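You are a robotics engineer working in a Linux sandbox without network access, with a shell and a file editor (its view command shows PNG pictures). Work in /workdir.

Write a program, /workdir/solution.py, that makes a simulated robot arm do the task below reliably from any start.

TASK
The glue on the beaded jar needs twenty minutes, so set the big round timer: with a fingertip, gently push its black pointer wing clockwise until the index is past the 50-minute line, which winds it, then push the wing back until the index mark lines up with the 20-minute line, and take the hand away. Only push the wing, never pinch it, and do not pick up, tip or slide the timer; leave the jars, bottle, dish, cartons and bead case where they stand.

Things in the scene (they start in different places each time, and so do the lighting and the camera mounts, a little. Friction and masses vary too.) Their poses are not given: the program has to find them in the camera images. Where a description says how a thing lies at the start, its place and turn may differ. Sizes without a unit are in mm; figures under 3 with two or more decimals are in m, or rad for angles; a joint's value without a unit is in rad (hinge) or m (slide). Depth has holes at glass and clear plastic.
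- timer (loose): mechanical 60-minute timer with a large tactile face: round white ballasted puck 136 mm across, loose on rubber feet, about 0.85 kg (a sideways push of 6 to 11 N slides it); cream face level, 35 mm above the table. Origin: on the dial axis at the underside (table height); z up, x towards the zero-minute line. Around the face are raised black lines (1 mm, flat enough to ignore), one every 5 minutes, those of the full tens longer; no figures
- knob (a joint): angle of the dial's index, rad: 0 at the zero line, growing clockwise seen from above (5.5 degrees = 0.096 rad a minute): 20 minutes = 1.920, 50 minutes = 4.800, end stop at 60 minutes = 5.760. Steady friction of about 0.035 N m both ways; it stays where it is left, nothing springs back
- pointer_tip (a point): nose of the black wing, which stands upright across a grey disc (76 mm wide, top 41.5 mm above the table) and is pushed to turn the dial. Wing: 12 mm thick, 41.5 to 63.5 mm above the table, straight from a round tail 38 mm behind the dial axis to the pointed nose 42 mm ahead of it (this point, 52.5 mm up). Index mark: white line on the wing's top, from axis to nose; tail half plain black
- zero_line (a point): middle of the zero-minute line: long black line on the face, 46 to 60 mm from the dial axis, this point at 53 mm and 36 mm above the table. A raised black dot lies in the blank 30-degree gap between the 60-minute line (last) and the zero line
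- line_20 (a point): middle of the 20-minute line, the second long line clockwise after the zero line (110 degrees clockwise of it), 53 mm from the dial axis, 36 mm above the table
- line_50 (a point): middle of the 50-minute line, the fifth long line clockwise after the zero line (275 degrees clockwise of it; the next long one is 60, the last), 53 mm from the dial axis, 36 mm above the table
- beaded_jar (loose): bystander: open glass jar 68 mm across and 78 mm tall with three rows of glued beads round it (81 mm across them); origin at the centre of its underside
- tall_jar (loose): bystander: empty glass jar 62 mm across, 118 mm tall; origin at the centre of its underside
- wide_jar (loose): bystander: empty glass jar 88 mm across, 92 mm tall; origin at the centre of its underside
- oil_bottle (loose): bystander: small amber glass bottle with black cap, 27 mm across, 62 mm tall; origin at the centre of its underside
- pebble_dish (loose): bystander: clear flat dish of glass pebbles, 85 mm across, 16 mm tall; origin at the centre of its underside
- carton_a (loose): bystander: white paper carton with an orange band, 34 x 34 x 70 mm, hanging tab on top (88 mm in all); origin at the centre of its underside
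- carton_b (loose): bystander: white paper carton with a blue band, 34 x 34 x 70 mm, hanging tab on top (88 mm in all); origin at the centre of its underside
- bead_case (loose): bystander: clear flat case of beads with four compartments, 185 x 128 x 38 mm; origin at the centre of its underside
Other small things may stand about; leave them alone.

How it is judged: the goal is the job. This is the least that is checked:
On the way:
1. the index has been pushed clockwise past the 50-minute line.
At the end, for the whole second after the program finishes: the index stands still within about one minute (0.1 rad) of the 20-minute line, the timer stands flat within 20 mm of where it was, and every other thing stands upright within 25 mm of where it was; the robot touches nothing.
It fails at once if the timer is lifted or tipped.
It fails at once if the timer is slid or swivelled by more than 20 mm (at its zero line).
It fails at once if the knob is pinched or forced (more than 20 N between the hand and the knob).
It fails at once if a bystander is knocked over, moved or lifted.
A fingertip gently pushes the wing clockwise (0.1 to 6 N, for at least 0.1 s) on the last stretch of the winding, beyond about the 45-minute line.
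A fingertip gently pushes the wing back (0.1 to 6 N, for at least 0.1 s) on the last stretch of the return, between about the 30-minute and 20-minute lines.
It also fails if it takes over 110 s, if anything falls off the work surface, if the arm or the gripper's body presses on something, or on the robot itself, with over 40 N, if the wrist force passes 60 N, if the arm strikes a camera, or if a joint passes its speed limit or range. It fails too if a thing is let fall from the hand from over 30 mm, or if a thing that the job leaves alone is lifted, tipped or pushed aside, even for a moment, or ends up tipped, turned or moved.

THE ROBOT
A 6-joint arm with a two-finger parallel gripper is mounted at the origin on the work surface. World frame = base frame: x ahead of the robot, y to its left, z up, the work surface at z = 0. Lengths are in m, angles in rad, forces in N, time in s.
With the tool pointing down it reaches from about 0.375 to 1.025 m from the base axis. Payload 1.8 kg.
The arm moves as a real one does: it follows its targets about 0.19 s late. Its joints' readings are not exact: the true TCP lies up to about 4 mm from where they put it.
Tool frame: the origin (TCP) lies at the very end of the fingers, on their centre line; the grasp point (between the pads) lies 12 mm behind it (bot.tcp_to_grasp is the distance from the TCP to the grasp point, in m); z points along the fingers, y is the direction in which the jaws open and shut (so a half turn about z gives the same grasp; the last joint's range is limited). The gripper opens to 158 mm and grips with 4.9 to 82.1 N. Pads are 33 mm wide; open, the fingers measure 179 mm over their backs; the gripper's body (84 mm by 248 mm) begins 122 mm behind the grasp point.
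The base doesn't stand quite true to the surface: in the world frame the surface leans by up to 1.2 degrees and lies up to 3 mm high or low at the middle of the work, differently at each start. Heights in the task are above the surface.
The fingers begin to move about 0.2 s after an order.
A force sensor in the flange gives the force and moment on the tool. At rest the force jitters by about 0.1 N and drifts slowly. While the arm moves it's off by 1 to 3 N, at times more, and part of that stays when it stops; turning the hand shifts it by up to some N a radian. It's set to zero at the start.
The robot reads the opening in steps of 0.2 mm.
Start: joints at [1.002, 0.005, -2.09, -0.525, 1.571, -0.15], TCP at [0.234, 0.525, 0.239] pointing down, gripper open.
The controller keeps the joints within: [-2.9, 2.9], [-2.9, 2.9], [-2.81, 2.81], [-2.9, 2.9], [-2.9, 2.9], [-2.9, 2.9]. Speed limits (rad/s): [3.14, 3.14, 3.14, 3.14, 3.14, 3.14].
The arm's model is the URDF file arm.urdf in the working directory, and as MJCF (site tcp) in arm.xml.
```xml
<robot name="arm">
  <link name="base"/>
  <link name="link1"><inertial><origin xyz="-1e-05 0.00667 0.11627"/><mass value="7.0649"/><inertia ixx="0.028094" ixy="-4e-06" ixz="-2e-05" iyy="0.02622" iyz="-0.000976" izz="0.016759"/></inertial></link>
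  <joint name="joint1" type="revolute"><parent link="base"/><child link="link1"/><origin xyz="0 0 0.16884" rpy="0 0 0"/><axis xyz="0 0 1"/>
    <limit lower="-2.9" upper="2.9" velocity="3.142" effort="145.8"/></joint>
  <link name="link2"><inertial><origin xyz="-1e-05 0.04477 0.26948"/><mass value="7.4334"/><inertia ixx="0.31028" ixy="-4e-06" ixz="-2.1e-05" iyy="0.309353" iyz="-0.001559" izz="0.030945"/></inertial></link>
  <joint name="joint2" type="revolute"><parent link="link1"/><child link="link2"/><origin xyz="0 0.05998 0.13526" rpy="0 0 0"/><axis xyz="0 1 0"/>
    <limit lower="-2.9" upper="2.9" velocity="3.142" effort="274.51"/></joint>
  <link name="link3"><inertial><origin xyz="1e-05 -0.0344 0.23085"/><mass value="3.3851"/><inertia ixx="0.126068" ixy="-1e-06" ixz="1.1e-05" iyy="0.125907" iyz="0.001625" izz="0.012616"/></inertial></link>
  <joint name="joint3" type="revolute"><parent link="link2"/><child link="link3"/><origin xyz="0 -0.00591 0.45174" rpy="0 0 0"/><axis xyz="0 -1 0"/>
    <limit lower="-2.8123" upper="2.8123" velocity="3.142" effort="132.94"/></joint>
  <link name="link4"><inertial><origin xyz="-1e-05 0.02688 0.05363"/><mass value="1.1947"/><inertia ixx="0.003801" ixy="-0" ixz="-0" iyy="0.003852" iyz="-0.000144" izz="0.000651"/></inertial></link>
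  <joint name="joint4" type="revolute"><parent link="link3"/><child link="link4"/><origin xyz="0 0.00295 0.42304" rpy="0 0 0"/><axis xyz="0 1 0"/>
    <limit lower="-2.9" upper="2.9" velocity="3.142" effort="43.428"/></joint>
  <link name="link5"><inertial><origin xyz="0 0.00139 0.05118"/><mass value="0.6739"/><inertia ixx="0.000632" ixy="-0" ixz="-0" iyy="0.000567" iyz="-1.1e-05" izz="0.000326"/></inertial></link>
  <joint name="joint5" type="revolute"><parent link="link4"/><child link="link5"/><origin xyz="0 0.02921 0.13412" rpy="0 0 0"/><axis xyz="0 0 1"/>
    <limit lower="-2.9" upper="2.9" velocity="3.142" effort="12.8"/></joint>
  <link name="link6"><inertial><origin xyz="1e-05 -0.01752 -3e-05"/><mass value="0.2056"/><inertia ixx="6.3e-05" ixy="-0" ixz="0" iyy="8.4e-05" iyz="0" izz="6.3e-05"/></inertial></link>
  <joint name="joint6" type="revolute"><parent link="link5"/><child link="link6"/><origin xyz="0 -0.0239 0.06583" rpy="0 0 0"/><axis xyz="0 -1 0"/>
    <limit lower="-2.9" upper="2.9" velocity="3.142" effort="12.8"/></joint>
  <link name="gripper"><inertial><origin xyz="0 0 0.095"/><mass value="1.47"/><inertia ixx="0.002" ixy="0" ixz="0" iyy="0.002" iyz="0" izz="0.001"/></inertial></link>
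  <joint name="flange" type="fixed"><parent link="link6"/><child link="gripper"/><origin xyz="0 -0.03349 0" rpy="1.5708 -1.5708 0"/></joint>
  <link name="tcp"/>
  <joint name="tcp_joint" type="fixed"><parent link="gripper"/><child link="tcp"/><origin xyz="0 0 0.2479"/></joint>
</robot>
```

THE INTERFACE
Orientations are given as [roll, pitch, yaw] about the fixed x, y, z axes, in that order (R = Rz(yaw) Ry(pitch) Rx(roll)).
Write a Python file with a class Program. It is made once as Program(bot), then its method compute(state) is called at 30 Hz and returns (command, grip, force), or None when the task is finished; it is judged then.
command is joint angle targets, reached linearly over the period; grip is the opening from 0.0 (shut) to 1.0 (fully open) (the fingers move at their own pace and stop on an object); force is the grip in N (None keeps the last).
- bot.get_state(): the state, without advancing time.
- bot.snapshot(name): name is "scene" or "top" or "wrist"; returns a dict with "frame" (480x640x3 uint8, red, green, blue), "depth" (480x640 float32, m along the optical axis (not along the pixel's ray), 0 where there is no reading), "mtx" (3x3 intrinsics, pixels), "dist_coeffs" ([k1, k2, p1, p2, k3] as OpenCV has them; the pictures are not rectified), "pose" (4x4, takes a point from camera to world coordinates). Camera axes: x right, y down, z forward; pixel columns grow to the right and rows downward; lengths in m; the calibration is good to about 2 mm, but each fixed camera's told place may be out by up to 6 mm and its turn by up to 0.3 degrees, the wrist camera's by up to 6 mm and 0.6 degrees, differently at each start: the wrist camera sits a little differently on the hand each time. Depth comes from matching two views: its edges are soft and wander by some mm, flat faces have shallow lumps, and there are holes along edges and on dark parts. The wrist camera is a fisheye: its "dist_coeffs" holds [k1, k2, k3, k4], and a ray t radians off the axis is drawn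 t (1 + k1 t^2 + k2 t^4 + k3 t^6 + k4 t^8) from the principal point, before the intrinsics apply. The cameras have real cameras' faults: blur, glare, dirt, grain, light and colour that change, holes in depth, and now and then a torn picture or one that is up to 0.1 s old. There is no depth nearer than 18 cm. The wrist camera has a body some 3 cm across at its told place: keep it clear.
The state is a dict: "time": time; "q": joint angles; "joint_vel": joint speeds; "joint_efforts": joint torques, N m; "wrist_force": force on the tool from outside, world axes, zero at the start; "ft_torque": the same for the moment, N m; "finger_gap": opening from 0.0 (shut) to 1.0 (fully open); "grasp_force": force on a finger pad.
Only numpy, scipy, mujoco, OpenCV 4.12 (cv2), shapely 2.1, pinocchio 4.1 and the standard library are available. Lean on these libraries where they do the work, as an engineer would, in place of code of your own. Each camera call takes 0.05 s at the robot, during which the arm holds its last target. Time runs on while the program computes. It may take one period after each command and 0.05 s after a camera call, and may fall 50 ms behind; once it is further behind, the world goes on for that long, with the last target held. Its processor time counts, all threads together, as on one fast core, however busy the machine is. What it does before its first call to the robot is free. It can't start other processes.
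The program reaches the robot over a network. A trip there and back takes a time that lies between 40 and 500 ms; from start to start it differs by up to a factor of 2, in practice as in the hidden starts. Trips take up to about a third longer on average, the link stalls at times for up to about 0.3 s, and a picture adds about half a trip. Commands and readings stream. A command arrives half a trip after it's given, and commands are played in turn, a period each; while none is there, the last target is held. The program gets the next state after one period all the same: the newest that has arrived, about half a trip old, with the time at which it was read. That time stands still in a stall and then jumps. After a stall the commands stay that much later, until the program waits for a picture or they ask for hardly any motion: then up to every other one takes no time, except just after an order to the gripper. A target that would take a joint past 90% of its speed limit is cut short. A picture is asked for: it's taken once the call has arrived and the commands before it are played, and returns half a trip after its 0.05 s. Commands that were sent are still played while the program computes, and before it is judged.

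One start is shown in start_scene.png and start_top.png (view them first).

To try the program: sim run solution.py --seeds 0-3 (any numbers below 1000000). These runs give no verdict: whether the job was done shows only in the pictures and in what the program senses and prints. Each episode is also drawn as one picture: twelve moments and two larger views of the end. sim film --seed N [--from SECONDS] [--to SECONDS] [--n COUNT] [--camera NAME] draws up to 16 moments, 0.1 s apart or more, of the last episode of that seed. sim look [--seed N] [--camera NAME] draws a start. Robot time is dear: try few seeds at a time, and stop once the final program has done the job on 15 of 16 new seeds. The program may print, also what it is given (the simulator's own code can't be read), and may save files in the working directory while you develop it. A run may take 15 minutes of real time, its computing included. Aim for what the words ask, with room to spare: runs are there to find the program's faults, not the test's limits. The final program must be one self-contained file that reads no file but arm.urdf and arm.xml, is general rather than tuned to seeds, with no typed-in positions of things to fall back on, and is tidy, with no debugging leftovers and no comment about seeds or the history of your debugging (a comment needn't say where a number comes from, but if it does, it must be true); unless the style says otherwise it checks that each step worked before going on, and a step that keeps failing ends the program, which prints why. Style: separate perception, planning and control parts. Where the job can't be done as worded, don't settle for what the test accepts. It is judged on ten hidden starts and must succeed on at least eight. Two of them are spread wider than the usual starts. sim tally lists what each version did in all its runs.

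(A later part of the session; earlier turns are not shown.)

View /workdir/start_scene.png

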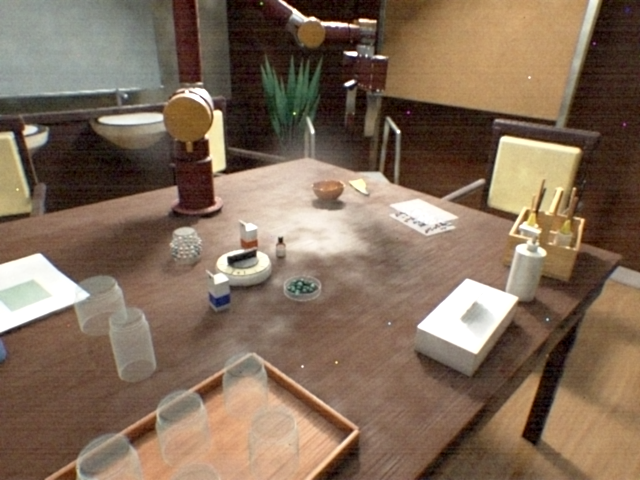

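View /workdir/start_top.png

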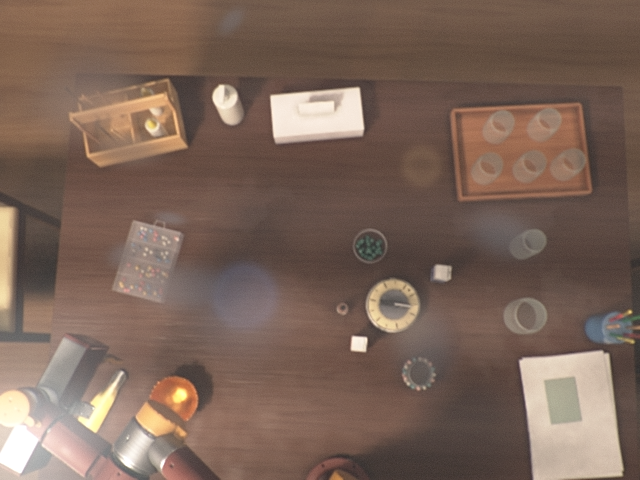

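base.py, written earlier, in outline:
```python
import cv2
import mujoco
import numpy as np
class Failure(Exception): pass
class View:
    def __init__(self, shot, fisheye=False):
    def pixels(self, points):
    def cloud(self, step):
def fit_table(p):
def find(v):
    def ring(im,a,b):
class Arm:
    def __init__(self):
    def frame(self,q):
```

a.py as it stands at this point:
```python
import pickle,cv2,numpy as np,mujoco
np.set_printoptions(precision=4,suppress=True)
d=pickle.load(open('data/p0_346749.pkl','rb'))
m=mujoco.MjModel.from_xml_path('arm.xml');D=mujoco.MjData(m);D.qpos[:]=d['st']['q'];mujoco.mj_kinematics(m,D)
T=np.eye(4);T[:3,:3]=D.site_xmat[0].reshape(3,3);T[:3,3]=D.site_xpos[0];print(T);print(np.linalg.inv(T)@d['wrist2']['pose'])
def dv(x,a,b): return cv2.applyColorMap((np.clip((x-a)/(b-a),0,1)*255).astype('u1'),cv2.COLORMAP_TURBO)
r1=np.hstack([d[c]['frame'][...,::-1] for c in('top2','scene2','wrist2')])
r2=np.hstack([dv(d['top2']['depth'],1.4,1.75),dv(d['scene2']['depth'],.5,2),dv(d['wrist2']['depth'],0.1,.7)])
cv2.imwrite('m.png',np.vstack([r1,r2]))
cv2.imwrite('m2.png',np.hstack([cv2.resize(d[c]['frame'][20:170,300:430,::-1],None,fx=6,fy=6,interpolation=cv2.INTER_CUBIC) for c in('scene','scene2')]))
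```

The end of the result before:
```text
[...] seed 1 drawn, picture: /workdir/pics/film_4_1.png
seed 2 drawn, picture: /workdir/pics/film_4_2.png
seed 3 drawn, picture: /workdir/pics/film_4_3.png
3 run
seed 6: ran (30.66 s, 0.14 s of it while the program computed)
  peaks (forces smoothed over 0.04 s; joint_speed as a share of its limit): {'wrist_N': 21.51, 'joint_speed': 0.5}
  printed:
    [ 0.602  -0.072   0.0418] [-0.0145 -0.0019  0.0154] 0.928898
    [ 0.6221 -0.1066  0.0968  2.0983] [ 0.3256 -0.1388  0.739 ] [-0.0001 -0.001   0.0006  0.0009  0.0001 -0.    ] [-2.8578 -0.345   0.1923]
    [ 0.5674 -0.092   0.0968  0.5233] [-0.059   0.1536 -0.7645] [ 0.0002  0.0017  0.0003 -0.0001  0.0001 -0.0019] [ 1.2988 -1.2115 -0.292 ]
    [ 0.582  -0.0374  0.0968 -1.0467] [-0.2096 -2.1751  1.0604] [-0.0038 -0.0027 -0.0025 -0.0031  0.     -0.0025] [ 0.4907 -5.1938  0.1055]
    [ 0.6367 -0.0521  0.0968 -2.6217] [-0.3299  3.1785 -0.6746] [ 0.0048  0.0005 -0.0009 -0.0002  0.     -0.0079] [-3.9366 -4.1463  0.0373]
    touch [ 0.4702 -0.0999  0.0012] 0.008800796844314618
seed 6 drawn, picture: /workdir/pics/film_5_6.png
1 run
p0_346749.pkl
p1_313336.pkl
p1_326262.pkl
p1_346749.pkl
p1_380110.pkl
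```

```bash
cd /workdir; cat > a.py <<'E'
import pickle,glob,os
from base import *
np.set_printoptions(precision=4,suppress=True,linewidth=160)
arm=Arm(); rows=[]
try:
    import matplotlib; print('mpl')
except Exception as e: print(e)
plots=[]
for f in sorted(glob.glob('data/p1_*'),key=os.path.getmtime):
    shots,log=pickle.load(open(f,'rb')); v=View(shots[0][1]); c,pl,_,_=find(v); print(f,c,pl)
    row=[]
    for n,sh,pose,st in shots:
        if n=='scene': continue
        w=View(sh,n=='wrist')
        if n=='wrist':
            P=w.cloud(2); r=np.hypot(*(P[:,:2]-c[:2]).T); p=fit_table(P[r<.35]); h=P[:,2]-P[:,:2]@p[:2]-p[2]
            k=(r>.046)&(r<.058)&(abs(h-.035)<.01)
            print('  ',p,'table@c %.4f'%(p@[*c[:2],1]),'table@tcp %.4f'%(p@[*pose[:2],1]),'face h',np.median(h[k]) if k.any() else 0)
        if len(row)==5: continue
        g=np.arange(-190,190)*.00045; X,Y=np.meshgrid(c[0]+g,c[1]-g); uv=w.pixels(np.dstack([X,Y,X*0+c[2]]))
        row.append(cv2.remap(sh['frame'][...,::-1].copy(),uv,None,cv2.INTER_CUBIC))
    rows.append(np.hstack(row))
    im=np.full((400,1800,3),255,'u1')
    E=np.array([arm.frame(s['q'])[0]-p[:3] for s,q,p in log]); F=np.array([s['wrist_force'] for s,q,p in log])
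    for j,col in enumerate([(0,0,255),(0,160,0),(255,0,0)]):
        x=np.arange(len(E))*2.5
        cv2.polylines(im,[np.c_[x,100-np.clip(E[:,j]*1e4,-99,99)].astype('i4')],0,col); cv2.polylines(im,[np.c_[x,300-F[:,j]*10].astype('i4')],0,col)
    im[[100,300,399]]=0; plots.append(im)
cv2.imwrite('m.png',np.vstack(rows)); cv2.imwrite('m2.png',np.vstack(plots))
E
python3 a.py
```

View /workdir/m.png

View /workdir/m2.png

```text
No module named 'matplotlib'
data/p1_346749.pkl [0.614  0.148  0.0324] [-0.0185  0.0025  0.0084]
   [-0.0205 -0.0028  0.0096] table@c -0.0034 table@tcp -0.0040 face h 0.03510717847016212
   [-0.0263 -0.0013  0.0128] table@c -0.0036 table@tcp -0.0029 face h 0.03505789722859482
   [-0.0248  0.0039  0.011 ] table@c -0.0037 table@tcp -0.0028 face h 0.035321181247061094
   [-0.0191  0.0026  0.0079] table@c -0.0035 table@tcp -0.0039 face h 0.03522321903917261
   [-0.0186  0.0039  0.0084] table@c -0.0025 table@tcp -0.0028 face h 0.0354708425586978
data/p1_313336.pkl [ 0.526  -0.032   0.0368] [ 0.0182  0.0013 -0.0077]
   [ 0.0139  0.0039 -0.0113] table@c -0.0042 table@tcp -0.0040 face h 0.035401036883917096
   [ 0.0092  0.0106 -0.0087] table@c -0.0042 table@tcp -0.0048 face h 0.03534474186097451
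   [ 0.0154  0.0147 -0.012 ] table@c -0.0044 table@tcp -0.0042 face h 0.03538618815760099
   [ 0.0199  0.0079 -0.0146] table@c -0.0043 table@tcp -0.0035 face h 0.03533439500298675
   [ 0.0196  0.007  -0.0142] table@c -0.0041 table@tcp -0.0037 face h 0.03532886474230051
data/p1_326262.pkl [0.558  0.024  0.0374] [ 0.0062  0.0135 -0.0014]
   [ 0.0031  0.0195 -0.0071] table@c -0.0050 table@tcp -0.0055 face h 0.035299213084466326
   [ 0.0005  0.0121 -0.0056] table@c -0.0050 table@tcp -0.0053 face h 0.03528654009255976
   [-0.0071  0.0142 -0.0017] table@c -0.0053 table@tcp -0.0047 face h 0.035168757945110346
   [-0.0046  0.0214 -0.0032] table@c -0.0053 table@tcp -0.0049 face h 0.03517164001265502
   [-0.0038  0.0228 -0.0024] table@c -0.0039 table@tcp -0.0070 face h 0.035122374381453075
data/p1_380110.pkl [ 0.602  -0.072   0.0418] [-0.0145 -0.0019  0.0154]
   [-0.0189  0.002   0.0142] table@c 0.0026 table@tcp 0.0022 face h 0.03525334568856336
   [-0.0245  0.0071  0.0178] table@c 0.0025 table@tcp 0.0032 face h 0.03521737516478912
   [-0.0198  0.0121  0.0151] table@c 0.0023 table@tcp 0.0031 face h 0.03529848504458345
   [-0.0143  0.0072  0.0116] table@c 0.0024 table@tcp 0.0021 face h 0.03526388571508312
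   [-0.0136  0.0078  0.0122] table@c 0.0034 table@tcp 0.0050 face h 0
```

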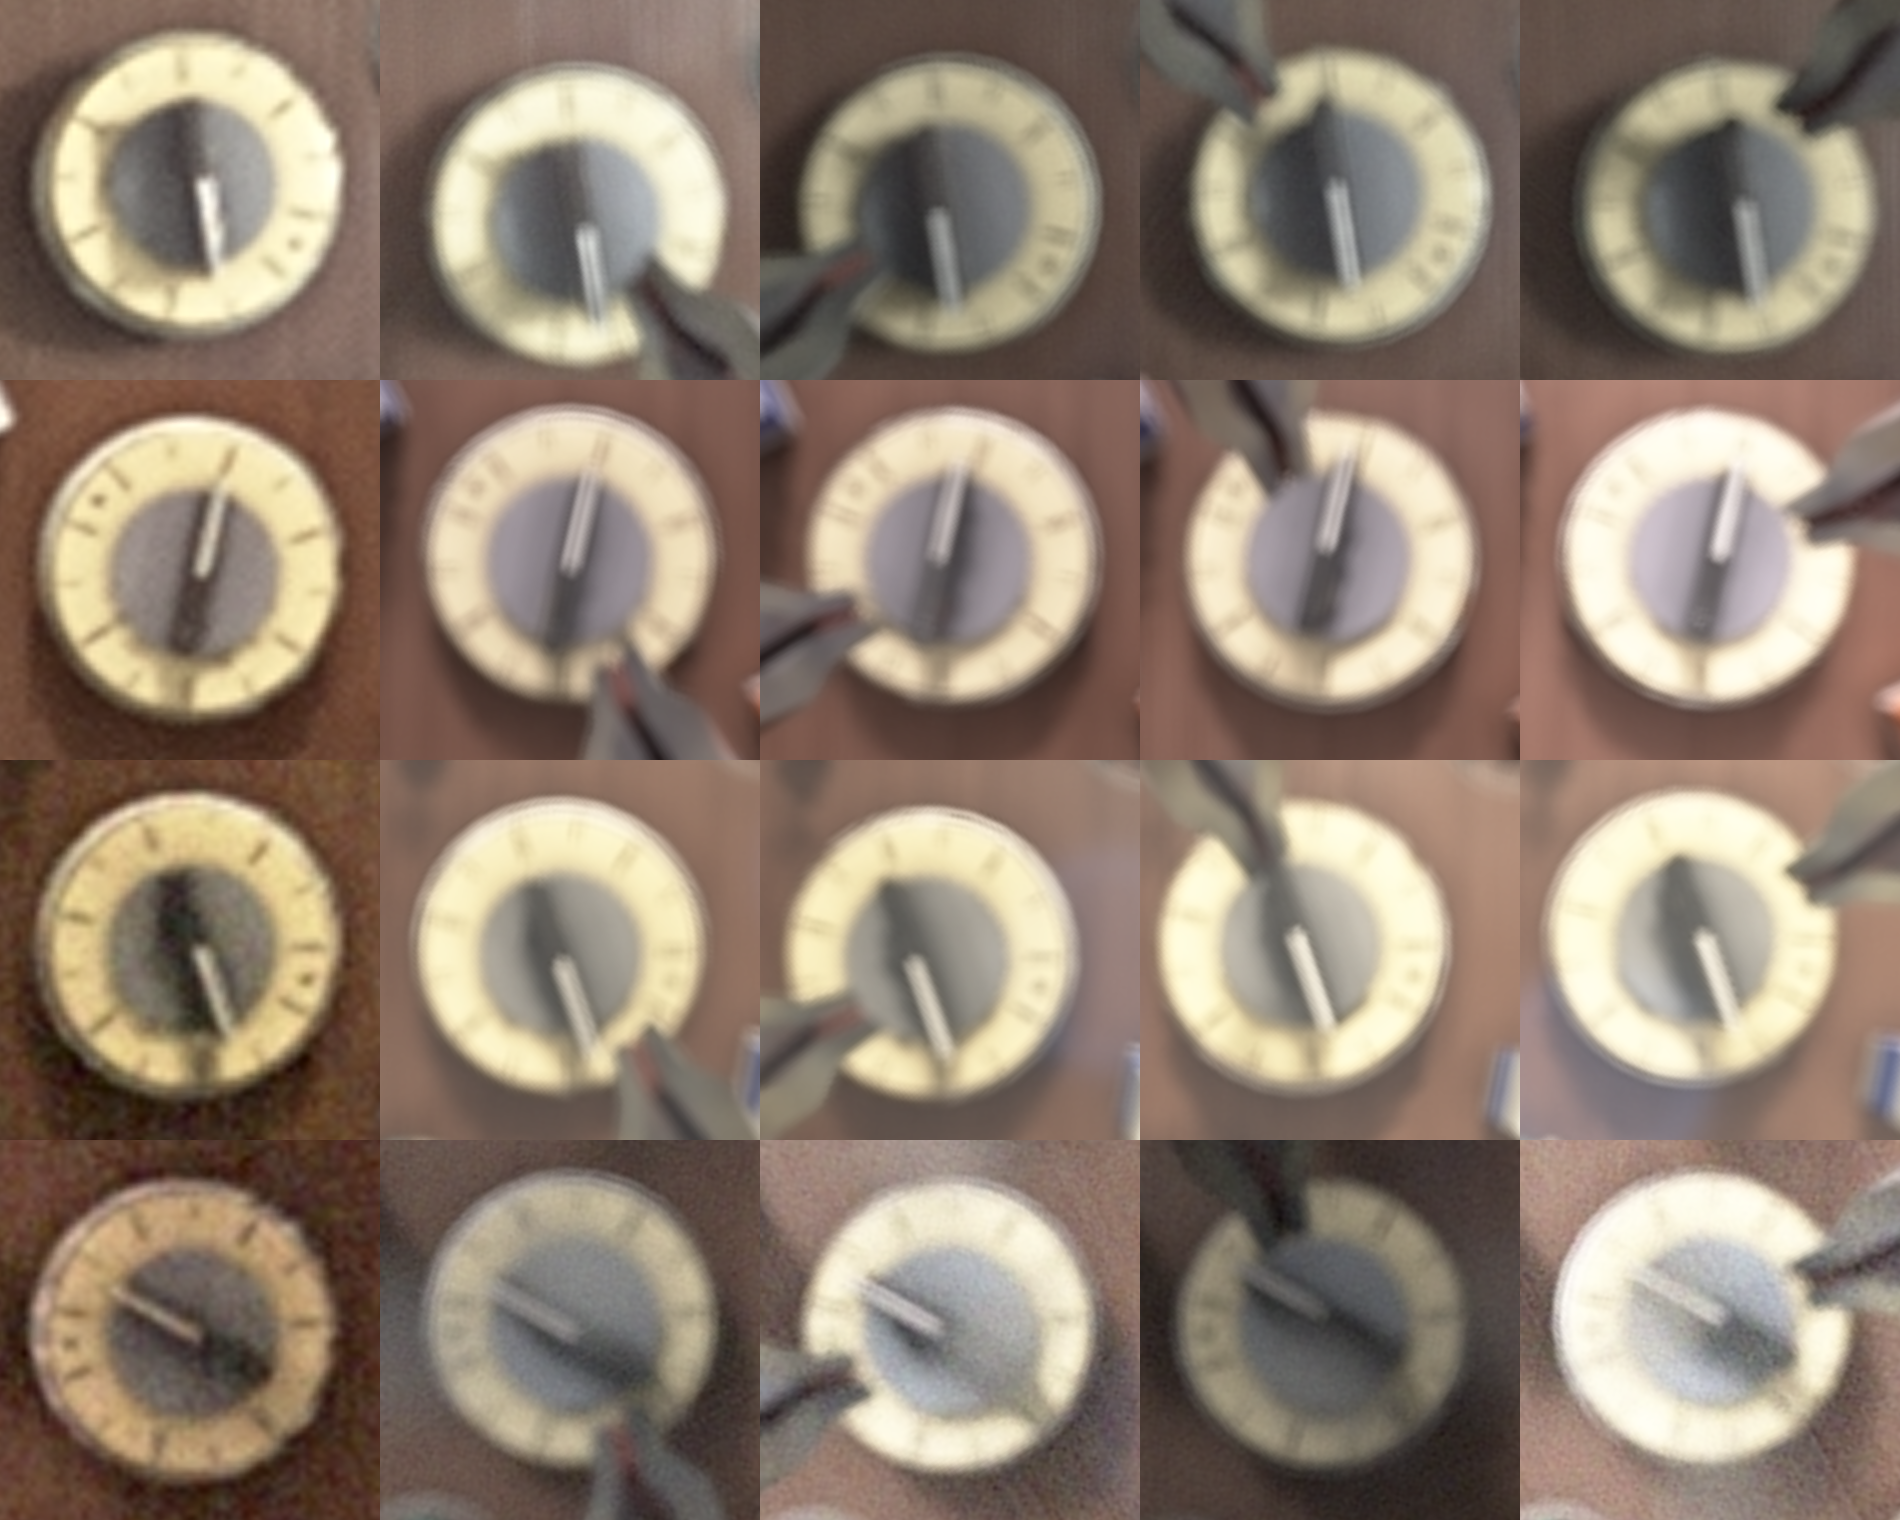

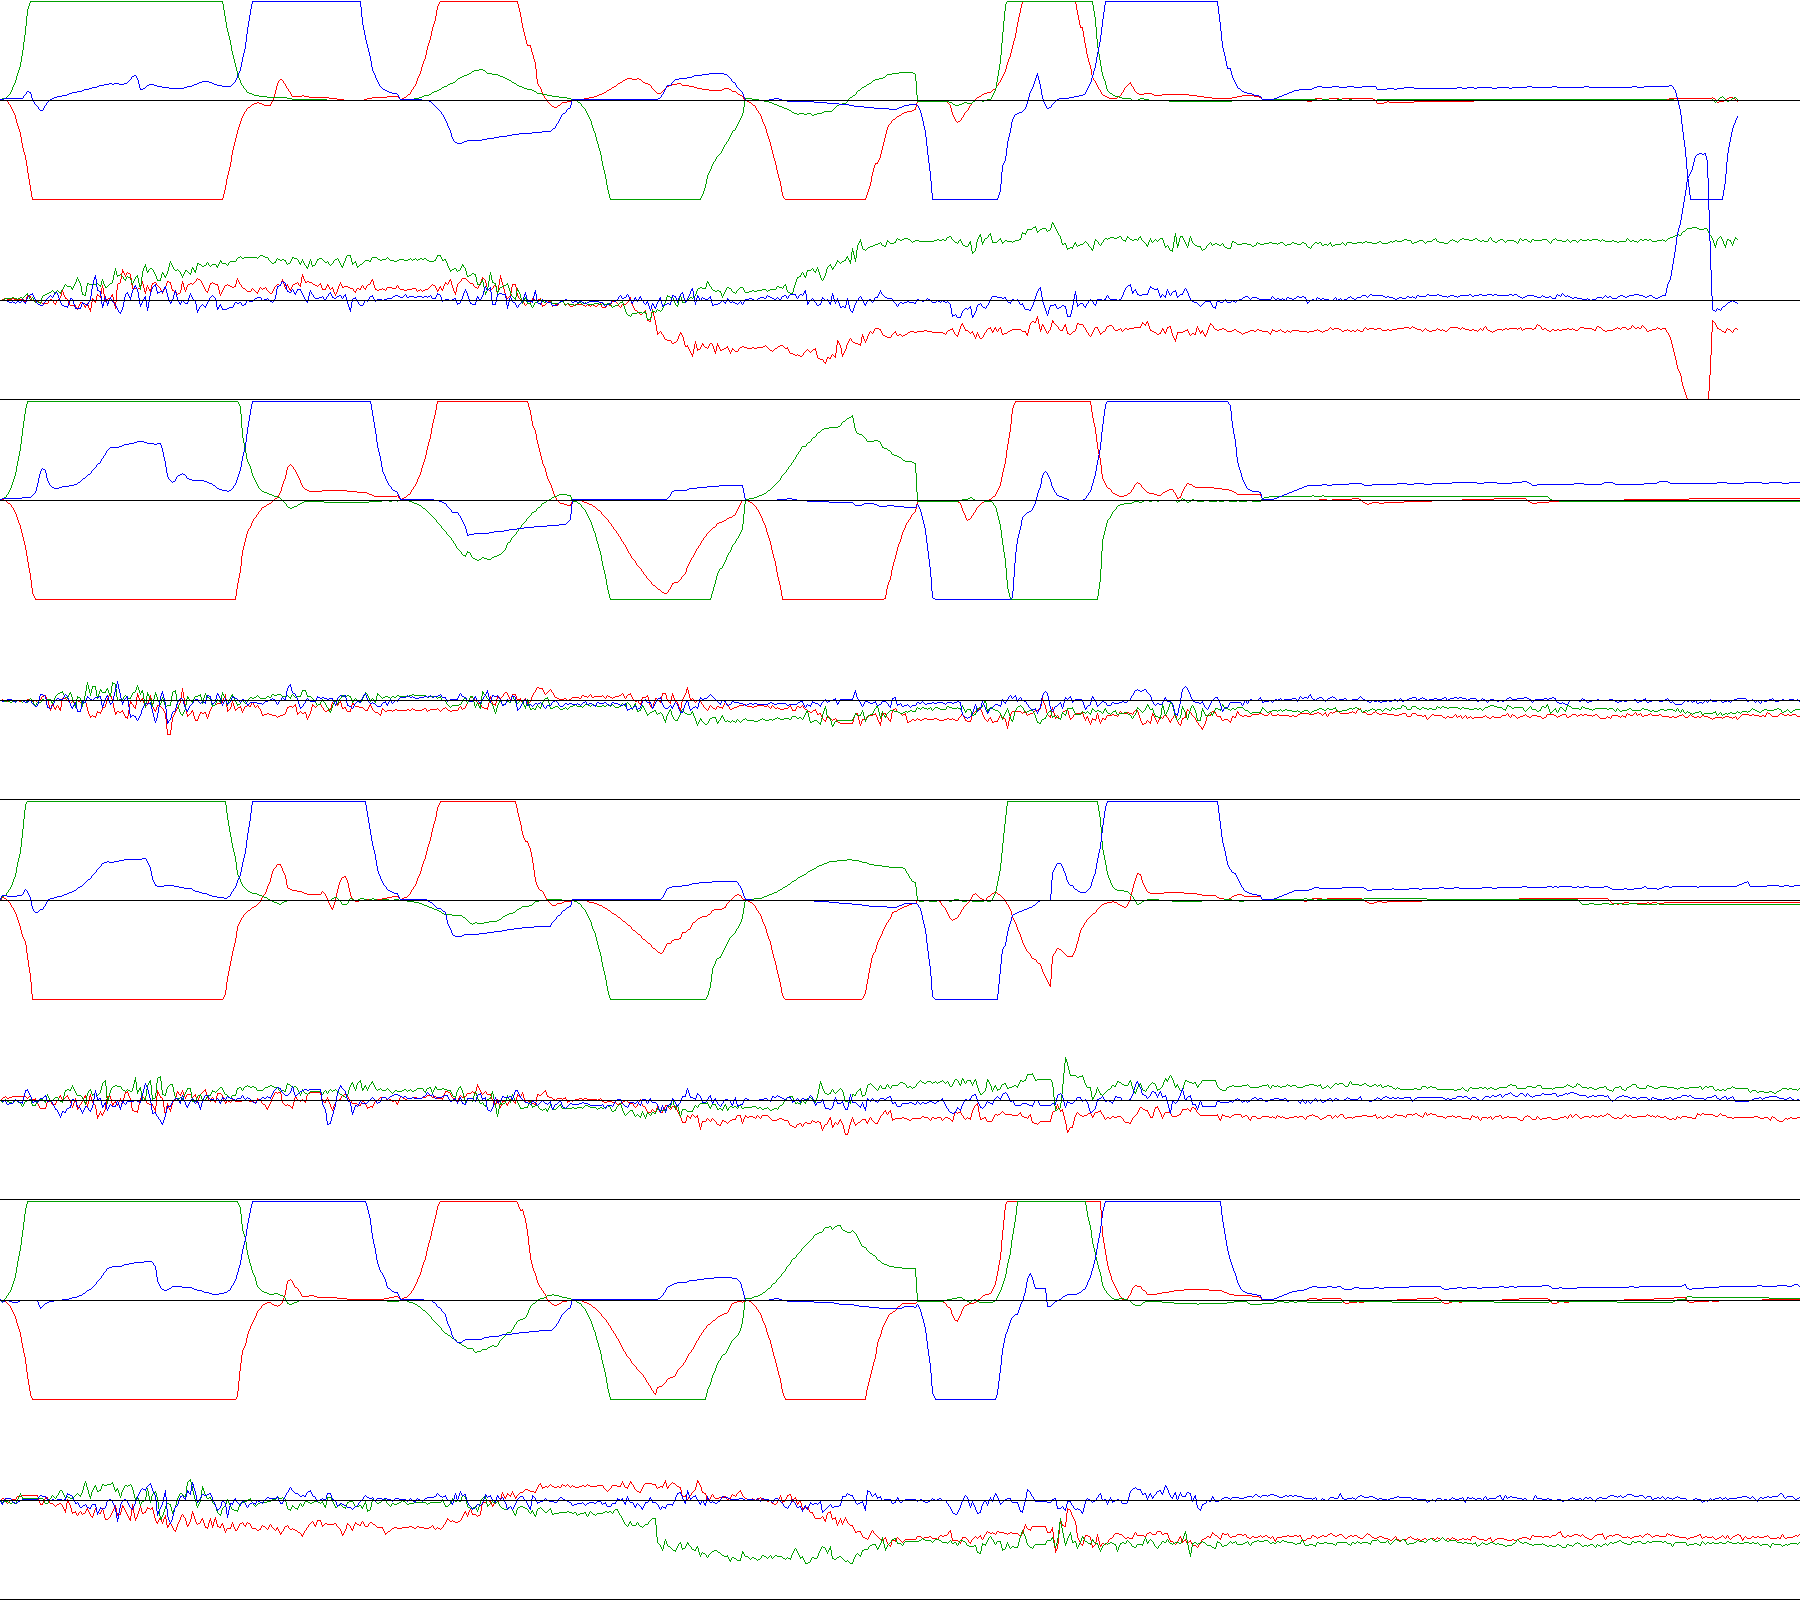

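```bash
cd /workdir; cat > solution.py <<'E'
"""Sets a mechanical timer to twenty minutes by pushing its wing with a fingertip.

Perception finds the timer and reads its scale and index, planning lays out arcs
of the shut fingers about the dial axis, and control plays them and checks each.

A "bearing" is a direction in the world, anticlockwise from x. A "setting" is an
angle on the dial, clockwise from the zero line. A "pose" is (x, y, z, yaw) of
the TCP with the fingers pointing down, yaw being the bearing of the tool's x.
"""
from collections import deque
from dataclasses import dataclass

import cv2
import mujoco
import numpy as np
from scipy import ndimage
from scipy.optimize import least_squares

cv2.setNumThreads(1)

PERIOD = 1 / 30

# The timer. Heights are above the table.
MINUTE = np.radians(5.5)
FACE_HEIGHT, FACE_RADIUS = 0.035, 0.066
DISC_HEIGHT, DISC_RADIUS = 0.0415, 0.038
WING_HEIGHT, WING_HALF_THICKNESS = 0.0635, 0.006
DOT_SETTING = np.radians(-15)
CLOCKWISE, BACK = 1, -1


class Failure(Exception):
    """A step cannot be done; the message says why."""


def unit(bearing):
    return np.stack([np.cos(bearing), np.sin(bearing)], axis=-1)


def rotation(angle):
    return np.column_stack([unit(angle), unit(angle + np.pi / 2)])


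def wrap(angle):
    return (angle + np.pi) % (2 * np.pi) - np.pi


@dataclass
class Dial:
    centre: np.ndarray      # x, y of the dial axis
    table: float            # z of the table under it
    zero: float = 0.0       # bearing of the zero line

    def setting(self, bearing):
        return (self.zero - bearing - DOT_SETTING) % (2 * np.pi) + DOT_SETTING

    def bearing(self, setting):
        return self.zero - setting


# ----------------------------------------------------------------------------
# Perception
# ----------------------------------------------------------------------------

MIN_TIMER_SCORE = 0.4
MIN_EDGE_SHARE = 0.5
MIN_INDEX_LEAD = 1.5
MIN_SCALE_LEAD = 1.08
SCALE_BEARINGS = np.radians(np.arange(0, 360, 0.5))


class View:
    """One picture with its camera model."""

    def __init__(self, shot, fisheye):
        self.grey = cv2.cvtColor(shot["frame"], cv2.COLOR_RGB2GRAY).astype(np.float32)
        self.depth = shot["depth"]
        self.mtx = np.asarray(shot["mtx"], float)
        self.dist = np.asarray(shot["dist_coeffs"], float)
        self.pose = np.array(shot["pose"], float)
        self.lens = cv2.fisheye if fisheye else cv2

    def sample(self, xy, z, image=None):
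        """Grey values (or those of another image) at the world points xy, z."""
        points = np.empty(xy.shape[:-1] + (3,))
        points[..., :2], points[..., 2] = xy, z
        local = (points.reshape(-1, 3) - self.pose[:3, 3]) @ self.pose[:3, :3]
        pixels = self.lens.projectPoints(
            local[:, None], np.zeros(3), np.zeros(3), self.mtx, self.dist)[0].reshape(-1, 2)
        values = ndimage.map_coordinates(
            self.grey if image is None else image, pixels.T[::-1], order=1)
        return values.reshape(xy.shape[:-1])

    def points(self, step):
        """World points of every step-th pixel, NaN where there is no depth."""
        depth = self.depth[::step, ::step, None]
        rows, cols = np.indices(depth.shape[:2]) * float(step)
        pixels = np.dstack([cols, rows])
        rays = self.lens.undistortPoints(pixels.reshape(-1, 1, 2), self.mtx, self.dist)
        rays = np.dstack([rays.reshape(pixels.shape), np.ones_like(rows)])
        return (rays * np.where(depth > 0, depth, np.nan)) @ self.pose[:3, :3].T + self.pose[:3, 3]


def fit_table(points, centre, radius):
    """The table within radius of centre, as (a, b, c) of z = a x + b y + c."""
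    near = np.linalg.norm(points[..., :2] - centre, axis=-1) < radius
    points = points[near & (np.abs(points[..., 2]) < 0.04)]
    if len(points) < 300:
        raise Failure("the depth picture shows too little of the table")
    rows = np.column_stack([points[:, :2], np.ones(len(points))])
    plane = np.array([0, 0, np.median(points[:, 2])])
    for band in (0.02, 0.01, 0.006, 0.004, 0.004):
        keep = np.abs(rows @ plane - points[:, 2]) < band
        plane = np.linalg.lstsq(rows[keep], points[keep, 2], rcond=None)[0]
    return plane


def table_height(view, centre):
    return fit_table(view.points(3), centre, 0.25) @ [*centre, 1]


def find_timer(view):
    """Rough Dial from an overhead view, or None.

    The timer is a free-standing ring at the face's height, brighter than its middle.
    """
    points = view.points(1)
    plane = fit_table(points[::3, ::3], np.zeros(2), 1.05)
    height = points[..., 2] - points[..., :2] @ plane[:2] - plane[2]

    cell = 0.004
    grid = np.dstack(np.mgrid[0.1:1.05:cell, -0.8:0.8:cell])
    table = grid @ plane[:2] + plane[2]
    layers = (view.grey, np.abs(height - FACE_HEIGHT) < 0.01, height > 0.015, np.isnan(height))
    grey, level, raised, hole = (
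        view.sample(grid, table + FACE_HEIGHT, layer.astype(np.float32)) for layer in layers)
    distance = np.hypot(*np.mgrid[-23:24, -23:24]) * cell

    def ring_mean(image, inner, outer):
        kernel = ((distance >= inner) & (distance <= outer)).astype(np.float32)
        return cv2.filter2D(image, -1, kernel / kernel.sum())

    face = ring_mean(grey, 0.044, 0.062) + 1
    surround = np.maximum(ring_mean(grey, 0, 0.032), ring_mean(grey, 0.076, 0.088))
    score = (ring_mean(level + 0.5 * hole, 0.042, 0.060)
             * (1 - ring_mean(raised, 0.076, 0.088))
             * np.clip((1 - surround / face) / 0.2, 0, 1))
    score = ndimage.gaussian_filter(score, 1)
    best = np.unravel_index(score.argmax(), score.shape)
    return Dial(grid[best], table[best]) if score[best] > MIN_TIMER_SCORE else None


def fit_centre(view, dial):
    """Dial axis from the round edges of the face and the grey disc, or None."""
    spokes = unit(np.radians(np.arange(0, 360, 4)))
    circles = ((FACE_RADIUS, FACE_HEIGHT, -1), (DISC_RADIUS, DISC_HEIGHT, 1))
    centre = dial.centre
    for span in (0.018, 0.008, 0.005):
        edges = []
        for radius, height, brightening in circles:
            radii = radius + np.arange(-span, span, 0.0004)
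            grey = view.sample(centre + spokes[:, None] * radii[:, None], dial.table + height)
            slope = brightening * ndimage.gaussian_filter1d(grey, 4, order=1, mode="nearest")
            edges.append(centre + spokes * radii[slope.argmax(axis=1), None])

        def misfit(guess):
            radii = np.array([[guess[2]], [guess[2] - FACE_RADIUS + DISC_RADIUS]])
            return (np.linalg.norm(edges - guess[:2], axis=-1) - radii).ravel()

        fit = least_squares(misfit, [*centre, FACE_RADIUS], loss="cauchy", f_scale=span / 6)
        centre = fit.x[:2]
    round_enough = np.mean(np.abs(fit.fun) < 0.002) > MIN_EDGE_SHARE
    return centre if round_enough and abs(fit.x[2] - FACE_RADIUS) < 0.003 else None


def fit_index(view, centre, table):
    """Bearing of the white line on the wing's top, or None if it does not stand out."""
    step, flank = 0.0005, 11
    along = np.arange(0.003, 0.032, 0.001)
    across = np.arange(-24, 25) * step

    def ridge(bearings):
        """Brightness over that of the two flanks, by bearing, along and across."""
        xy = (centre + unit(bearings)[:, None, None] * along[:, None, None]
              + unit(bearings + np.pi / 2)[:, None, None] * across[:, None])
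        grey = ndimage.gaussian_filter(view.sample(xy, table + WING_HEIGHT), (0, 1, 2.5))
        return (grey[..., flank:-flank] - grey[..., :-2 * flank],
                grey[..., flank:-flank] - grey[..., 2 * flank:])

    offsets = across[flank:-flank]
    bearings = np.radians(np.arange(0, 360, 6))
    strength = np.minimum(*ridge(bearings))[..., np.abs(offsets) < 0.003]
    score = np.quantile(strength, 0.35, axis=1).max(axis=1)
    bearing = bearings[score.argmax()]
    rival = score[np.abs(wrap(bearings - bearing)) > 0.6].max()
    if score.max() < MIN_INDEX_LEAD * max(rival, 2.0):
        return None

    # The line's own direction is fitted, so an error of the centre does not count.
    for _ in range(3):
        response = np.add(*ridge(np.array([bearing])))[0]
        weight = np.clip(response - 0.4 * response.max(axis=1, keepdims=True), 1e-6, None)
        middle = weight @ offsets / weight.sum(axis=1)
        fit = least_squares(lambda line: line[0] + line[1] * along - middle,
                            [np.median(middle), 0], loss="soft_l1", f_scale=0.0003, gtol=None)
        bearing += np.arctan(fit.x[1])
    straight = np.median(np.abs(fit.fun)) < 0.0006 and abs(fit.x[0]) < 0.004
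    return bearing if straight else None


def scale_match(view, centre, table):
    """How well the face's lines and dot fit a zero line at each of SCALE_BEARINGS."""
    radii = np.arange(0.047, 0.0595, 0.001)
    grey = view.sample(centre + unit(SCALE_BEARINGS) * radii[:, None, None], table + FACE_HEIGHT)
    grey = ndimage.gaussian_filter1d(grey, 3, mode="wrap")
    ground = ndimage.median_filter(grey, (1, 45), mode="wrap") + 1
    dark = 1 - grey / ground
    hidden = ground.mean(axis=0) < 0.7 * np.median(ground)
    dark[:, ndimage.maximum_filter1d(hidden, 17, mode="wrap")] = 0
    dark = np.clip(dark, *np.quantile(dark, [0.1, 0.97]))

    marks = np.zeros_like(dark)
    step = SCALE_BEARINGS[1]
    for minutes in range(0, 61, 5):
        long = minutes % 10 == 0
        marks[:, round(-minutes * MINUTE / step)] = 1.0 if long else 0.5 * (radii > 0.052)
    marks[np.abs(radii - 0.053) < 0.0035, round(-DOT_SETTING / step)] = 2.0
    marks = ndimage.gaussian_filter1d(marks, 4, mode="wrap")

    spectra = []
    for image in (dark, marks):
        image = image - image.mean(axis=1, keepdims=True)
        spectra.append(np.fft.rfft(image / (np.linalg.norm(image) + 1e-9)))
    return np.fft.irfft(spectra[0] * spectra[1].conj()).sum(axis=0)


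@dataclass
class Reading:
    """What one picture says about the dial."""
    centre: np.ndarray
    index: float            # bearing of the index; None if it cannot be made out
    scale: np.ndarray       # see scale_match


def read_dial(view, dial):
    centre = fit_centre(view, dial)
    if centre is None:
        return None
    return Reading(centre, fit_index(view, centre, dial.table),
                   scale_match(view, centre, dial.table))


def zero_bearing(readings):
    """Bearing of the zero line, clear pictures counting most; None if it is in doubt."""
    match = sum(reading.scale * reading.scale.max() ** 3 for reading in readings)
    bearing = SCALE_BEARINGS[match.argmax()]
    rival = match[np.abs(wrap(SCALE_BEARINGS - bearing)) > 2 * MINUTE].max()
    return bearing if match.max() > MIN_SCALE_LEAD * rival else None


def agreed_index(readings):
    """Mean index bearing of the most readings that agree; None unless two do."""
    seen = np.array([reading.index for reading in readings if reading.index is not None])
    if len(seen) < 2:
        return None
    apart = wrap(seen - seen[:, None])
    close = np.abs(apart) < 0.6 * MINUTE
    best = close.sum(axis=1).argmax()
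    return seen[best] + apart[best, close[best]].mean() if close[best].sum() > 1 else None


def split_mount_error(yaws, centres):
    """(dial axis, wrist camera's sideways error), told apart as the error turns with the hand."""
    rows = np.vstack([np.hstack([np.eye(2), rotation(yaw)]) for yaw in yaws])
    solution = np.linalg.lstsq(rows, np.concatenate(centres), rcond=None)[0]
    return solution[:2], solution[2:]


# ----------------------------------------------------------------------------
# Planning
# ----------------------------------------------------------------------------

JOINT_LIMITS = np.array([2.88, 2.88, 2.8, 2.88, 2.88, 2.88])
WRIST_RANGE = 2.72          # of the last joint, with the TCP on the dial axis
TRAVEL_HEIGHT = 0.23
HOVER_HEIGHT = 0.085
PUSH_HEIGHT = 0.051
LOOK_OFFSET = 0.03          # the fingers stand this far aside for a wrist picture
FINGER_CORNER = np.array([0.0165, 0.008])   # half width and half thickness of the shut tips
PUSH_RADIUS = 0.027
CANT = np.radians(20)       # the hand is turned so that only the outer fingertip touches
LEAD_IN = 0.45              # the fingers come down this far behind the wing
BACK_OFF = 0.25
SPARE_TURN = 0.25           # wrist travel kept for trimming the end of a stroke


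class Arm:
    """Kinematics with the fingers pointing down."""

    def __init__(self):
        self.model = mujoco.MjModel.from_xml_path("arm.xml")
        self.data = mujoco.MjData(self.model)
        self.tcp = self.model.site("tcp").id

    def frame(self, q):
        self.data.qpos[:] = q
        mujoco.mj_kinematics(self.model, self.data)
        site = self.data.site(self.tcp)
        return site.xpos.copy(), site.xmat.reshape(3, 3).copy()

    def pose(self, q):
        return np.append(self.frame(q)[0], q[0] - q[5])

    def solve(self, pose, near):
        goal = np.diag([1.0, -1.0, -1.0])
        goal[:2] = rotation(pose[3]) @ goal[:2]
        q = np.array(near, float)
        q[5] = q[0] - pose[3]
        jacobian = np.zeros((6, 6))
        for _ in range(60):
            position, axes = self.frame(q)
            error = np.append(pose[:3] - position, 0.5 * np.cross(axes.T, goal.T).sum(axis=0))
            if np.abs(error).max() < 1e-5:
                return q
            mujoco.mj_comPos(self.model, self.data)
            mujoco.mj_jacSite(self.model, self.data, jacobian[:3], jacobian[3:], self.tcp)
            change = np.linalg.solve(jacobian.T @ jacobian + 1e-6 * np.eye(6), jacobian.T @ error)
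            q += change * min(1, 0.3 / np.abs(change).max())
        raise Failure(f"the arm cannot reach {np.round(pose[:3], 3)}")


def progress(duration, ramp):
    """0 to 1 by periods: steady for the given duration, rounded by a ramp at either end."""
    speed = np.convolve(np.ones(int(duration / PERIOD) + 1), np.hanning(int(ramp / PERIOD)))
    return np.cumsum(speed) / speed.sum()


def line(start, end, speed, turn_speed=1.8):
    duration = max(np.linalg.norm((end - start)[:3]) / speed, abs(end[3] - start[3]) / turn_speed)
    return start + progress(duration, 0.5)[:, None] * (end - start)


def swing(start, end, speed=0.35, turn_speed=1.6):
    """A path round the robot's base."""
    first, last = (np.array([np.hypot(p[0], p[1]), np.arctan2(p[1], p[0]), p[2], p[3]])
                   for p in (start, end))
    duration = max(np.linalg.norm((end - start)[:3]) / speed, abs(end[3] - start[3]) / turn_speed)
    polar = first + progress(duration, 0.9)[:, None] * (last - first)
    return np.column_stack([polar[:, :1] * unit(polar[:, 1]), polar[:, 2:]])


def at_height(pose, z):
    return np.array([pose[0], pose[1], z, pose[3]])


def look_pose(dial, yaw):
    return np.array([*(dial.centre - LOOK_OFFSET * unit(yaw)), dial.table + HOVER_HEIGHT, yaw])


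@dataclass
class Stroke:
    """A push on one half of the wing, the hand turning with it and the camera leading."""
    dial: Dial
    sense: int              # CLOCKWISE or BACK
    half: float             # bearing of the pushed half less that of the index: n half turns
    end: float = 0.0        # setting at which the stroke stops

    def pose(self, setting):
        """Where the hand is when its fingertip touches the wing at this setting."""
        wing = self.dial.bearing(setting) + self.half
        yaw = wing - self.sense * (np.pi / 2 + CANT)
        touch = self.dial.centre + rotation(wing) @ [PUSH_RADIUS, self.sense * WING_HALF_THICKNESS]
        tcp = touch - rotation(yaw) @ (FINGER_CORNER * [1, self.sense])
        return np.array([*tcp, self.dial.table + PUSH_HEIGHT, yaw])

    def setting(self, pose):
        """The inverse of pose."""
        return self.pose(0)[3] - pose[3]

    def arc(self, pose, end, speed):
        start = self.setting(pose)
        return [self.pose(start + share * (end - start))
                for share in progress(abs(end - start) / speed, 0.5)]


def plan_stroke(dial, setting, goal, neutral_yaw):
    """The stroke that brings the index nearest to the goal within the wrist's range."""
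    sense = CLOCKWISE if goal > setting else BACK
    options = []
    for half_turns in range(-6, 7):
        stroke = Stroke(dial, sense, half_turns * np.pi)
        wrist = sense * (neutral_yaw - stroke.pose(setting)[3])
        if wrist - LEAD_IN > -WRIST_RANGE:
            room = WRIST_RANGE - SPARE_TURN - wrist
            whole = room >= abs(goal - setting)
            turn = abs(goal - setting) if whole else min(room, abs(goal - setting) - LEAD_IN)
            stroke.end = goal if whole else setting + sense * turn
            on_tail = half_turns % 2
            options.append(((turn, on_tail), stroke))
    return max(options, key=lambda option: option[0])[1]


# ----------------------------------------------------------------------------
# Control
# ----------------------------------------------------------------------------

WIND_GOAL, WOUND = 54 * MINUTE, 51.5 * MINUTE
SET_GOAL = 20 * MINUTE
SET_TOLERANCE = 0.5 * MINUTE
TRIM_TOLERANCE = 0.15 * MINUTE
STOP_SHORT = 2.5 * MINUTE   # the rest of the way to the 20-minute line is done by sight
PUSH_SPEED, TRIM_SPEED = 0.55, 0.18         # rad/s about the dial axis
FORCE_STEP_LIMIT = 5.0
MAX_SHIFT = 0.012
MAX_STROKES = 5
DEADLINE = 96.0


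class Blocked(Exception):
    """The hand met more force than the knob's friction accounts for."""


class Motion:
    """Plays paths. Its generators yield one joint target a period."""

    def __init__(self, arm, state):
        self.arm = arm
        self.state = state
        self.q = np.array(state["q"], float)
        self.pose = arm.pose(self.q)

    def follow(self, path, guarded=False):
        # The sensor's offset wanders as the hand turns, so the guard looks for a quick rise.
        forces = deque(maxlen=30)
        for pose in path:
            forces.append(self.state["wrist_force"])
            if guarded and len(forces) >= 10:
                recent = np.array(forces)
                rise = np.median(recent[-5:], axis=0) - np.median(recent[:5], axis=0)
                if np.linalg.norm(rise) > FORCE_STEP_LIMIT:
                    raise Blocked(f"the force rose by {np.round(rise, 1)} N")
            q = self.arm.solve(pose, self.q)
            if np.any(np.abs(q) > JOINT_LIMITS):
                raise Failure("the path leaves a joint's range")
            self.q, self.pose = q, pose
            yield q

    def move(self, pose, speed=0.12, guarded=False):
        yield from self.follow(line(self.pose, pose, speed), guarded)

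    def rise_to(self, z, speed):
        if self.pose[2] < z - 1e-4:
            yield from self.move(at_height(self.pose, z), speed)

    def settle(self, tolerance=0.001):
        """Holds the target until the arm has caught up with it."""
        for _ in range(round(2.0 / PERIOD)):
            yield self.q
            error = self.arm.pose(self.state["q"]) - self.pose
            if np.linalg.norm(error[:3]) < tolerance and abs(error[3]) < 0.005:
                return
        if np.linalg.norm(error[:3]) > 0.006:
            raise Failure("the arm does not reach its target")


class Program:
    def __init__(self, bot):
        self.bot = bot
        self.arm = Arm()
        self.motion = Motion(self.arm, bot.get_state())
        self.home = self.motion.pose
        self.dial = None
        self.setting = None                 # the index as last seen
        self.neutral_yaw = None             # yaw over the dial with the last joint at zero
        self.mount_error = np.zeros(2)
        self.steps = self.run()

    def compute(self, state):
        self.motion.state = state
        q = next(self.steps, None)
        return None if q is None else (q, 0.0, 15.0)

    def run(self):
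        try:
            overhead = yield from self.locate()
            yield from self.survey(overhead)
            yield from self.wind()
            yield from self.set_back()
            print(f"Done: the index is at {self.setting / MINUTE:.1f} minutes.")
        except Failure as failure:
            print(f"Stopped: {failure}.")
        try:
            yield from self.withdraw()
        except Failure as failure:
            print(f"Could not take the hand away: {failure}.")

    def locate(self):
        """Finds the timer from overhead and returns three readings of it."""
        readings = []
        for _ in range(8):
            yield self.motion.q
            view = View(self.bot.snapshot("top"), fisheye=False)
            dial = self.dial or find_timer(view)
            reading = dial and read_dial(view, dial)
            if reading:
                self.dial = Dial(reading.centre, dial.table)
                readings.append(reading)
            if len(readings) == 3:
                return readings
        raise Failure("the overhead camera does not show the timer")

    def wrist_view(self):
        yield from self.motion.settle()
        view = View(self.bot.snapshot("wrist"), fisheye=True)
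        view.pose[:2, 3] -= rotation(self.motion.pose[3]) @ self.mount_error
        return view

    def survey(self, overhead):
        """Measures the dial in the arm's own frame, from several turns of the hand."""
        motion, dial = self.motion, self.dial
        above = np.array([*dial.centre, dial.table + TRAVEL_HEIGHT, motion.pose[3]])
        self.neutral_yaw = self.arm.solve(above, motion.q)[0]
        turns = self.neutral_yaw + np.array([1.9, 0.0, -1.9, -1.0, 1.0, 2.6])
        yield from motion.follow(swing(motion.pose, at_height(look_pose(dial, turns[0]), above[2])))
        if motion.state["finger_gap"] > 0.03:
            raise Failure("the fingers did not shut")

        yaws, readings, heights = [], [], []
        for yaw in turns:
            yield from motion.move(look_pose(dial, yaw), speed=0.15)
            view = yield from self.wrist_view()
            heights.append(table_height(view, dial.centre))
            dial.table = np.median(heights)
            reading = read_dial(view, dial)
            if reading:
                yaws.append(yaw)
                readings.append(reading)
            if len(readings) < 3:
                continue
            centre, error = split_mount_error(yaws, [r.centre for r in readings])
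            scatter = np.median([np.linalg.norm(r.centre - centre - rotation(y) @ error)
                                 for y, r in zip(yaws, readings)])
            zero, index = zero_bearing(overhead + readings), agreed_index(overhead + readings)
            if scatter < 0.002 and zero is not None and index is not None:
                dial.centre, dial.zero, self.mount_error = centre, zero, error
                self.setting = dial.setting(index)
                print(f"Timer at {np.round(centre, 3)}, showing {self.setting / MINUTE:.1f} minutes.")
                return
        raise Failure("the dial cannot be read with certainty")

    def inspect(self):
        """Reads the index from above, turning the hand until two pictures agree."""
        here = np.clip(self.motion.pose[3] - self.neutral_yaw, -WRIST_RANGE, WRIST_RANGE)
        readings = []
        for turn in (0.0, 0.8, 1.6, 2.4):
            yaw = self.neutral_yaw + here - np.copysign(turn, here)
            yield from self.motion.move(look_pose(self.dial, yaw))
            reading = read_dial((yield from self.wrist_view()), self.dial)
            if reading:
                readings.append(reading)
            index = agreed_index(readings)
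            if index is not None:
                if min(np.linalg.norm(r.centre - self.dial.centre) for r in readings) > MAX_SHIFT:
                    raise Failure("the timer has slid")
                self.setting = self.dial.setting(index)
                return
        raise Failure("the index cannot be made out")

    def glance(self, stroke):
        """Reads the index with the fingertip on the wing; None if it is not seen there."""
        view = yield from self.wrist_view()
        index = fit_index(view, self.dial.centre, self.dial.table)
        if index is None:
            return None
        seen = self.dial.setting(index)
        return seen if abs(seen - stroke.setting(self.motion.pose)) < SPARE_TURN else None

    def trim(self, stroke):
        """Pushes the last bit of a stroke by sight."""
        motion = self.motion
        for _ in range(4):
            seen = yield from self.glance(stroke)
            hand = stroke.setting(motion.pose)
            left = stroke.end - (hand if seen is None else seen)
            if stroke.sense * left < TRIM_TOLERANCE:
                return
            step = left if abs(left) < MINUTE else left - stroke.sense * 0.4 * MINUTE
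            yield from motion.follow(stroke.arc(motion.pose, hand + step, TRIM_SPEED), guarded=True)

    def push(self, goal, exact):
        """One stroke towards the goal: down behind the wing, push, off it, up, and look."""
        motion, hover = self.motion, self.dial.table + HOVER_HEIGHT
        if motion.state["time"] > DEADLINE:
            raise Failure("there is no time for another push")
        stroke = plan_stroke(self.dial, self.setting, goal, self.neutral_yaw)
        by_sight = exact and stroke.end == goal
        entry = self.setting - stroke.sense * LEAD_IN
        stop = stroke.end - stroke.sense * STOP_SHORT if by_sight else stroke.end

        yield from motion.move(at_height(stroke.pose(entry), hover))
        yield from motion.settle(tolerance=0.002)
        seen = None
        try:
            yield from motion.move(stroke.pose(entry), speed=0.03, guarded=True)
            yield from motion.follow(stroke.arc(motion.pose, stop, PUSH_SPEED), guarded=True)
            if by_sight:
                yield from self.trim(stroke)
            else:
                seen = yield from self.glance(stroke)
        except Blocked as blocked:
            print(f"Backing off: {blocked}.")
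        hand = stroke.setting(motion.pose)
        clear = hand - stroke.sense * min(BACK_OFF, abs(hand - entry))
        yield from motion.follow(stroke.arc(motion.pose, clear, 2 * TRIM_SPEED))
        yield from motion.rise_to(hover, speed=0.07)

        if seen is None:
            yield from self.inspect()
        else:
            self.setting = seen
        print(f"Pushed to {self.setting / MINUTE:.1f} minutes.")

    def wind(self):
        for _ in range(MAX_STROKES):
            yield from self.push(WIND_GOAL, exact=False)
            if self.setting > WOUND:
                return
        raise Failure("the index does not go past the 50-minute line")

    def set_back(self):
        for _ in range(MAX_STROKES):
            yield from self.push(SET_GOAL, exact=True)
            if abs(self.setting - SET_GOAL) < SET_TOLERANCE:
                return
        raise Failure("the index does not come to the 20-minute line")

    def withdraw(self):
        yield from self.motion.rise_to(self.home[2], speed=0.2)
        yield from self.motion.follow(swing(self.motion.pose, self.home))
        yield from self.motion.settle(tolerance=0.003)
E
cat > b.py <<'E'
import pickle,glob,os,time
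from solution import *
np.set_printoptions(precision=4,suppress=True,linewidth=160)
def sc(m):
    b=SCALE_BEARINGS[m.argmax()]; return '%.1f ncc %.2f lead %.2f'%(np.degrees(b),m.max(),m.max()/m[abs(wrap(SCALE_BEARINGS-b))>.19].max())
for f in sorted(glob.glob('data/p1_*'),key=os.path.getmtime):
    shots,log=pickle.load(open(f,'rb')); t=time.time(); d=find_timer(View(shots[0][1],False)); print(f,d,time.time()-t)
    Y=[];C=[]
    for n,sh,pose,st in shots[:-1]:
        if n=='scene': continue
        v=View(sh,n=='wrist'); t=time.time()
        if n=='wrist': d.table=table_height(v,d.centre)
        r=read_dial(v,d)
        if not r: print(n,None); continue
        print(' ',n,r.centre,r.index and round(np.degrees(r.index),1),sc(r.scale),'%.2fs'%(time.time()-t))
        if n=='wrist': Y.append(pose[3]);C.append(r.centre)
    c,e=split_mount_error(Y,C); print(c,e,[round(np.linalg.norm(k-c-rotation(y)@e)*1e3,2) for y,k in zip(Y,C)])
E
python3 b.py
```

```text
data/p1_346749.pkl Dial(centre=array([0.616, 0.148]), table=np.float64(-0.002664490067864657), zero=0.0) 0.35468244552612305
  top [0.6137 0.1504] 278.7 315.0 ncc 0.83 lead 1.27 0.09s
  wrist [0.6173 0.1353] 281.1 315.5 ncc 0.56 lead 1.00 0.06s
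  wrist [0.613  0.1411] 279.1 315.0 ncc 0.69 lead 1.38 0.06s
  wrist [0.6179 0.1454] 279.1 315.5 ncc 0.71 lead 1.35 0.06s
  wrist [0.6227 0.1401] 278.6 315.0 ncc 0.64 lead 1.42 0.06s
[0.6177 0.1405] [-0.0028  0.0041] [np.float64(0.26), np.float64(0.31), np.float64(0.19), np.float64(0.07)]
data/p1_313336.pkl Dial(centre=array([ 0.528, -0.032]), table=np.float64(0.0018250033127509557), zero=0.0) 0.2980828285217285
  top [ 0.5255 -0.0306] 77.0 128.0 ncc 0.66 lead 1.41 0.08s
  wrist [ 0.5259 -0.0268] 77.6 128.5 ncc 0.77 lead 1.33 0.06s
  wrist [ 0.5255 -0.0262] 77.9 128.0 ncc 0.62 lead 1.25 0.06s
  wrist [ 0.5254 -0.0254] 78.5 128.0 ncc 0.61 lead 1.05 0.06s
  wrist [ 0.526  -0.0258] 77.4 128.0 ncc 0.66 lead 1.41 0.07s
[ 0.5257 -0.0261] [-0.0005  0.0001] [np.float64(0.27), np.float64(0.26), np.float64(0.16), np.float64(0.18)]
data/p1_326262.pkl Dial(centre=array([0.556, 0.024]), table=np.float64(0.002425361188099382), zero=0.0) 0.2969534397125244
  top [0.5564 0.0262] 289.0 329.5 ncc 0.67 lead 1.23 0.10s
  wrist [0.5536 0.0231] 289.4 330.0 ncc 0.66 lead 1.14 0.06s
  wrist [0.5473 0.0215] 289.4 330.0 ncc 0.71 lead 1.32 0.07s
  wrist [0.5443 0.0279] 289.1 330.0 ncc 0.71 lead 1.38 0.07s
  wrist [0.5511 0.0292] 289.1 330.5 ncc 0.61 lead 1.19 0.07s
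[0.5491 0.0254] [-0.0043 -0.002 ] [np.float64(0.32), np.float64(0.47), np.float64(0.61), np.float64(0.5)]
data/p1_380110.pkl Dial(centre=array([ 0.6  , -0.072]), table=np.float64(0.006854567595190486), zero=0.0) 0.25423145294189453
  top [ 0.5993 -0.0723] 150.5 170.0 ncc 0.71 lead 1.31 0.08s
  wrist [ 0.6029 -0.0685] 149.3 170.5 ncc 0.68 lead 1.28 0.07s
  wrist [ 0.6007 -0.0707] 149.8 170.0 ncc 0.61 lead 1.00 0.06s
  wrist [ 0.5981 -0.0683] 149.6 170.0 ncc 0.71 lead 1.37 0.06s
  wrist [ 0.5993 -0.0667] 150.8 170.0 ncc 0.47 lead 1.65 0.06s
[ 0.6003 -0.0686] [-0.0008 -0.0021] [np.float64(0.53), np.float64(0.12), np.float64(0.55), np.float64(0.75)]
```

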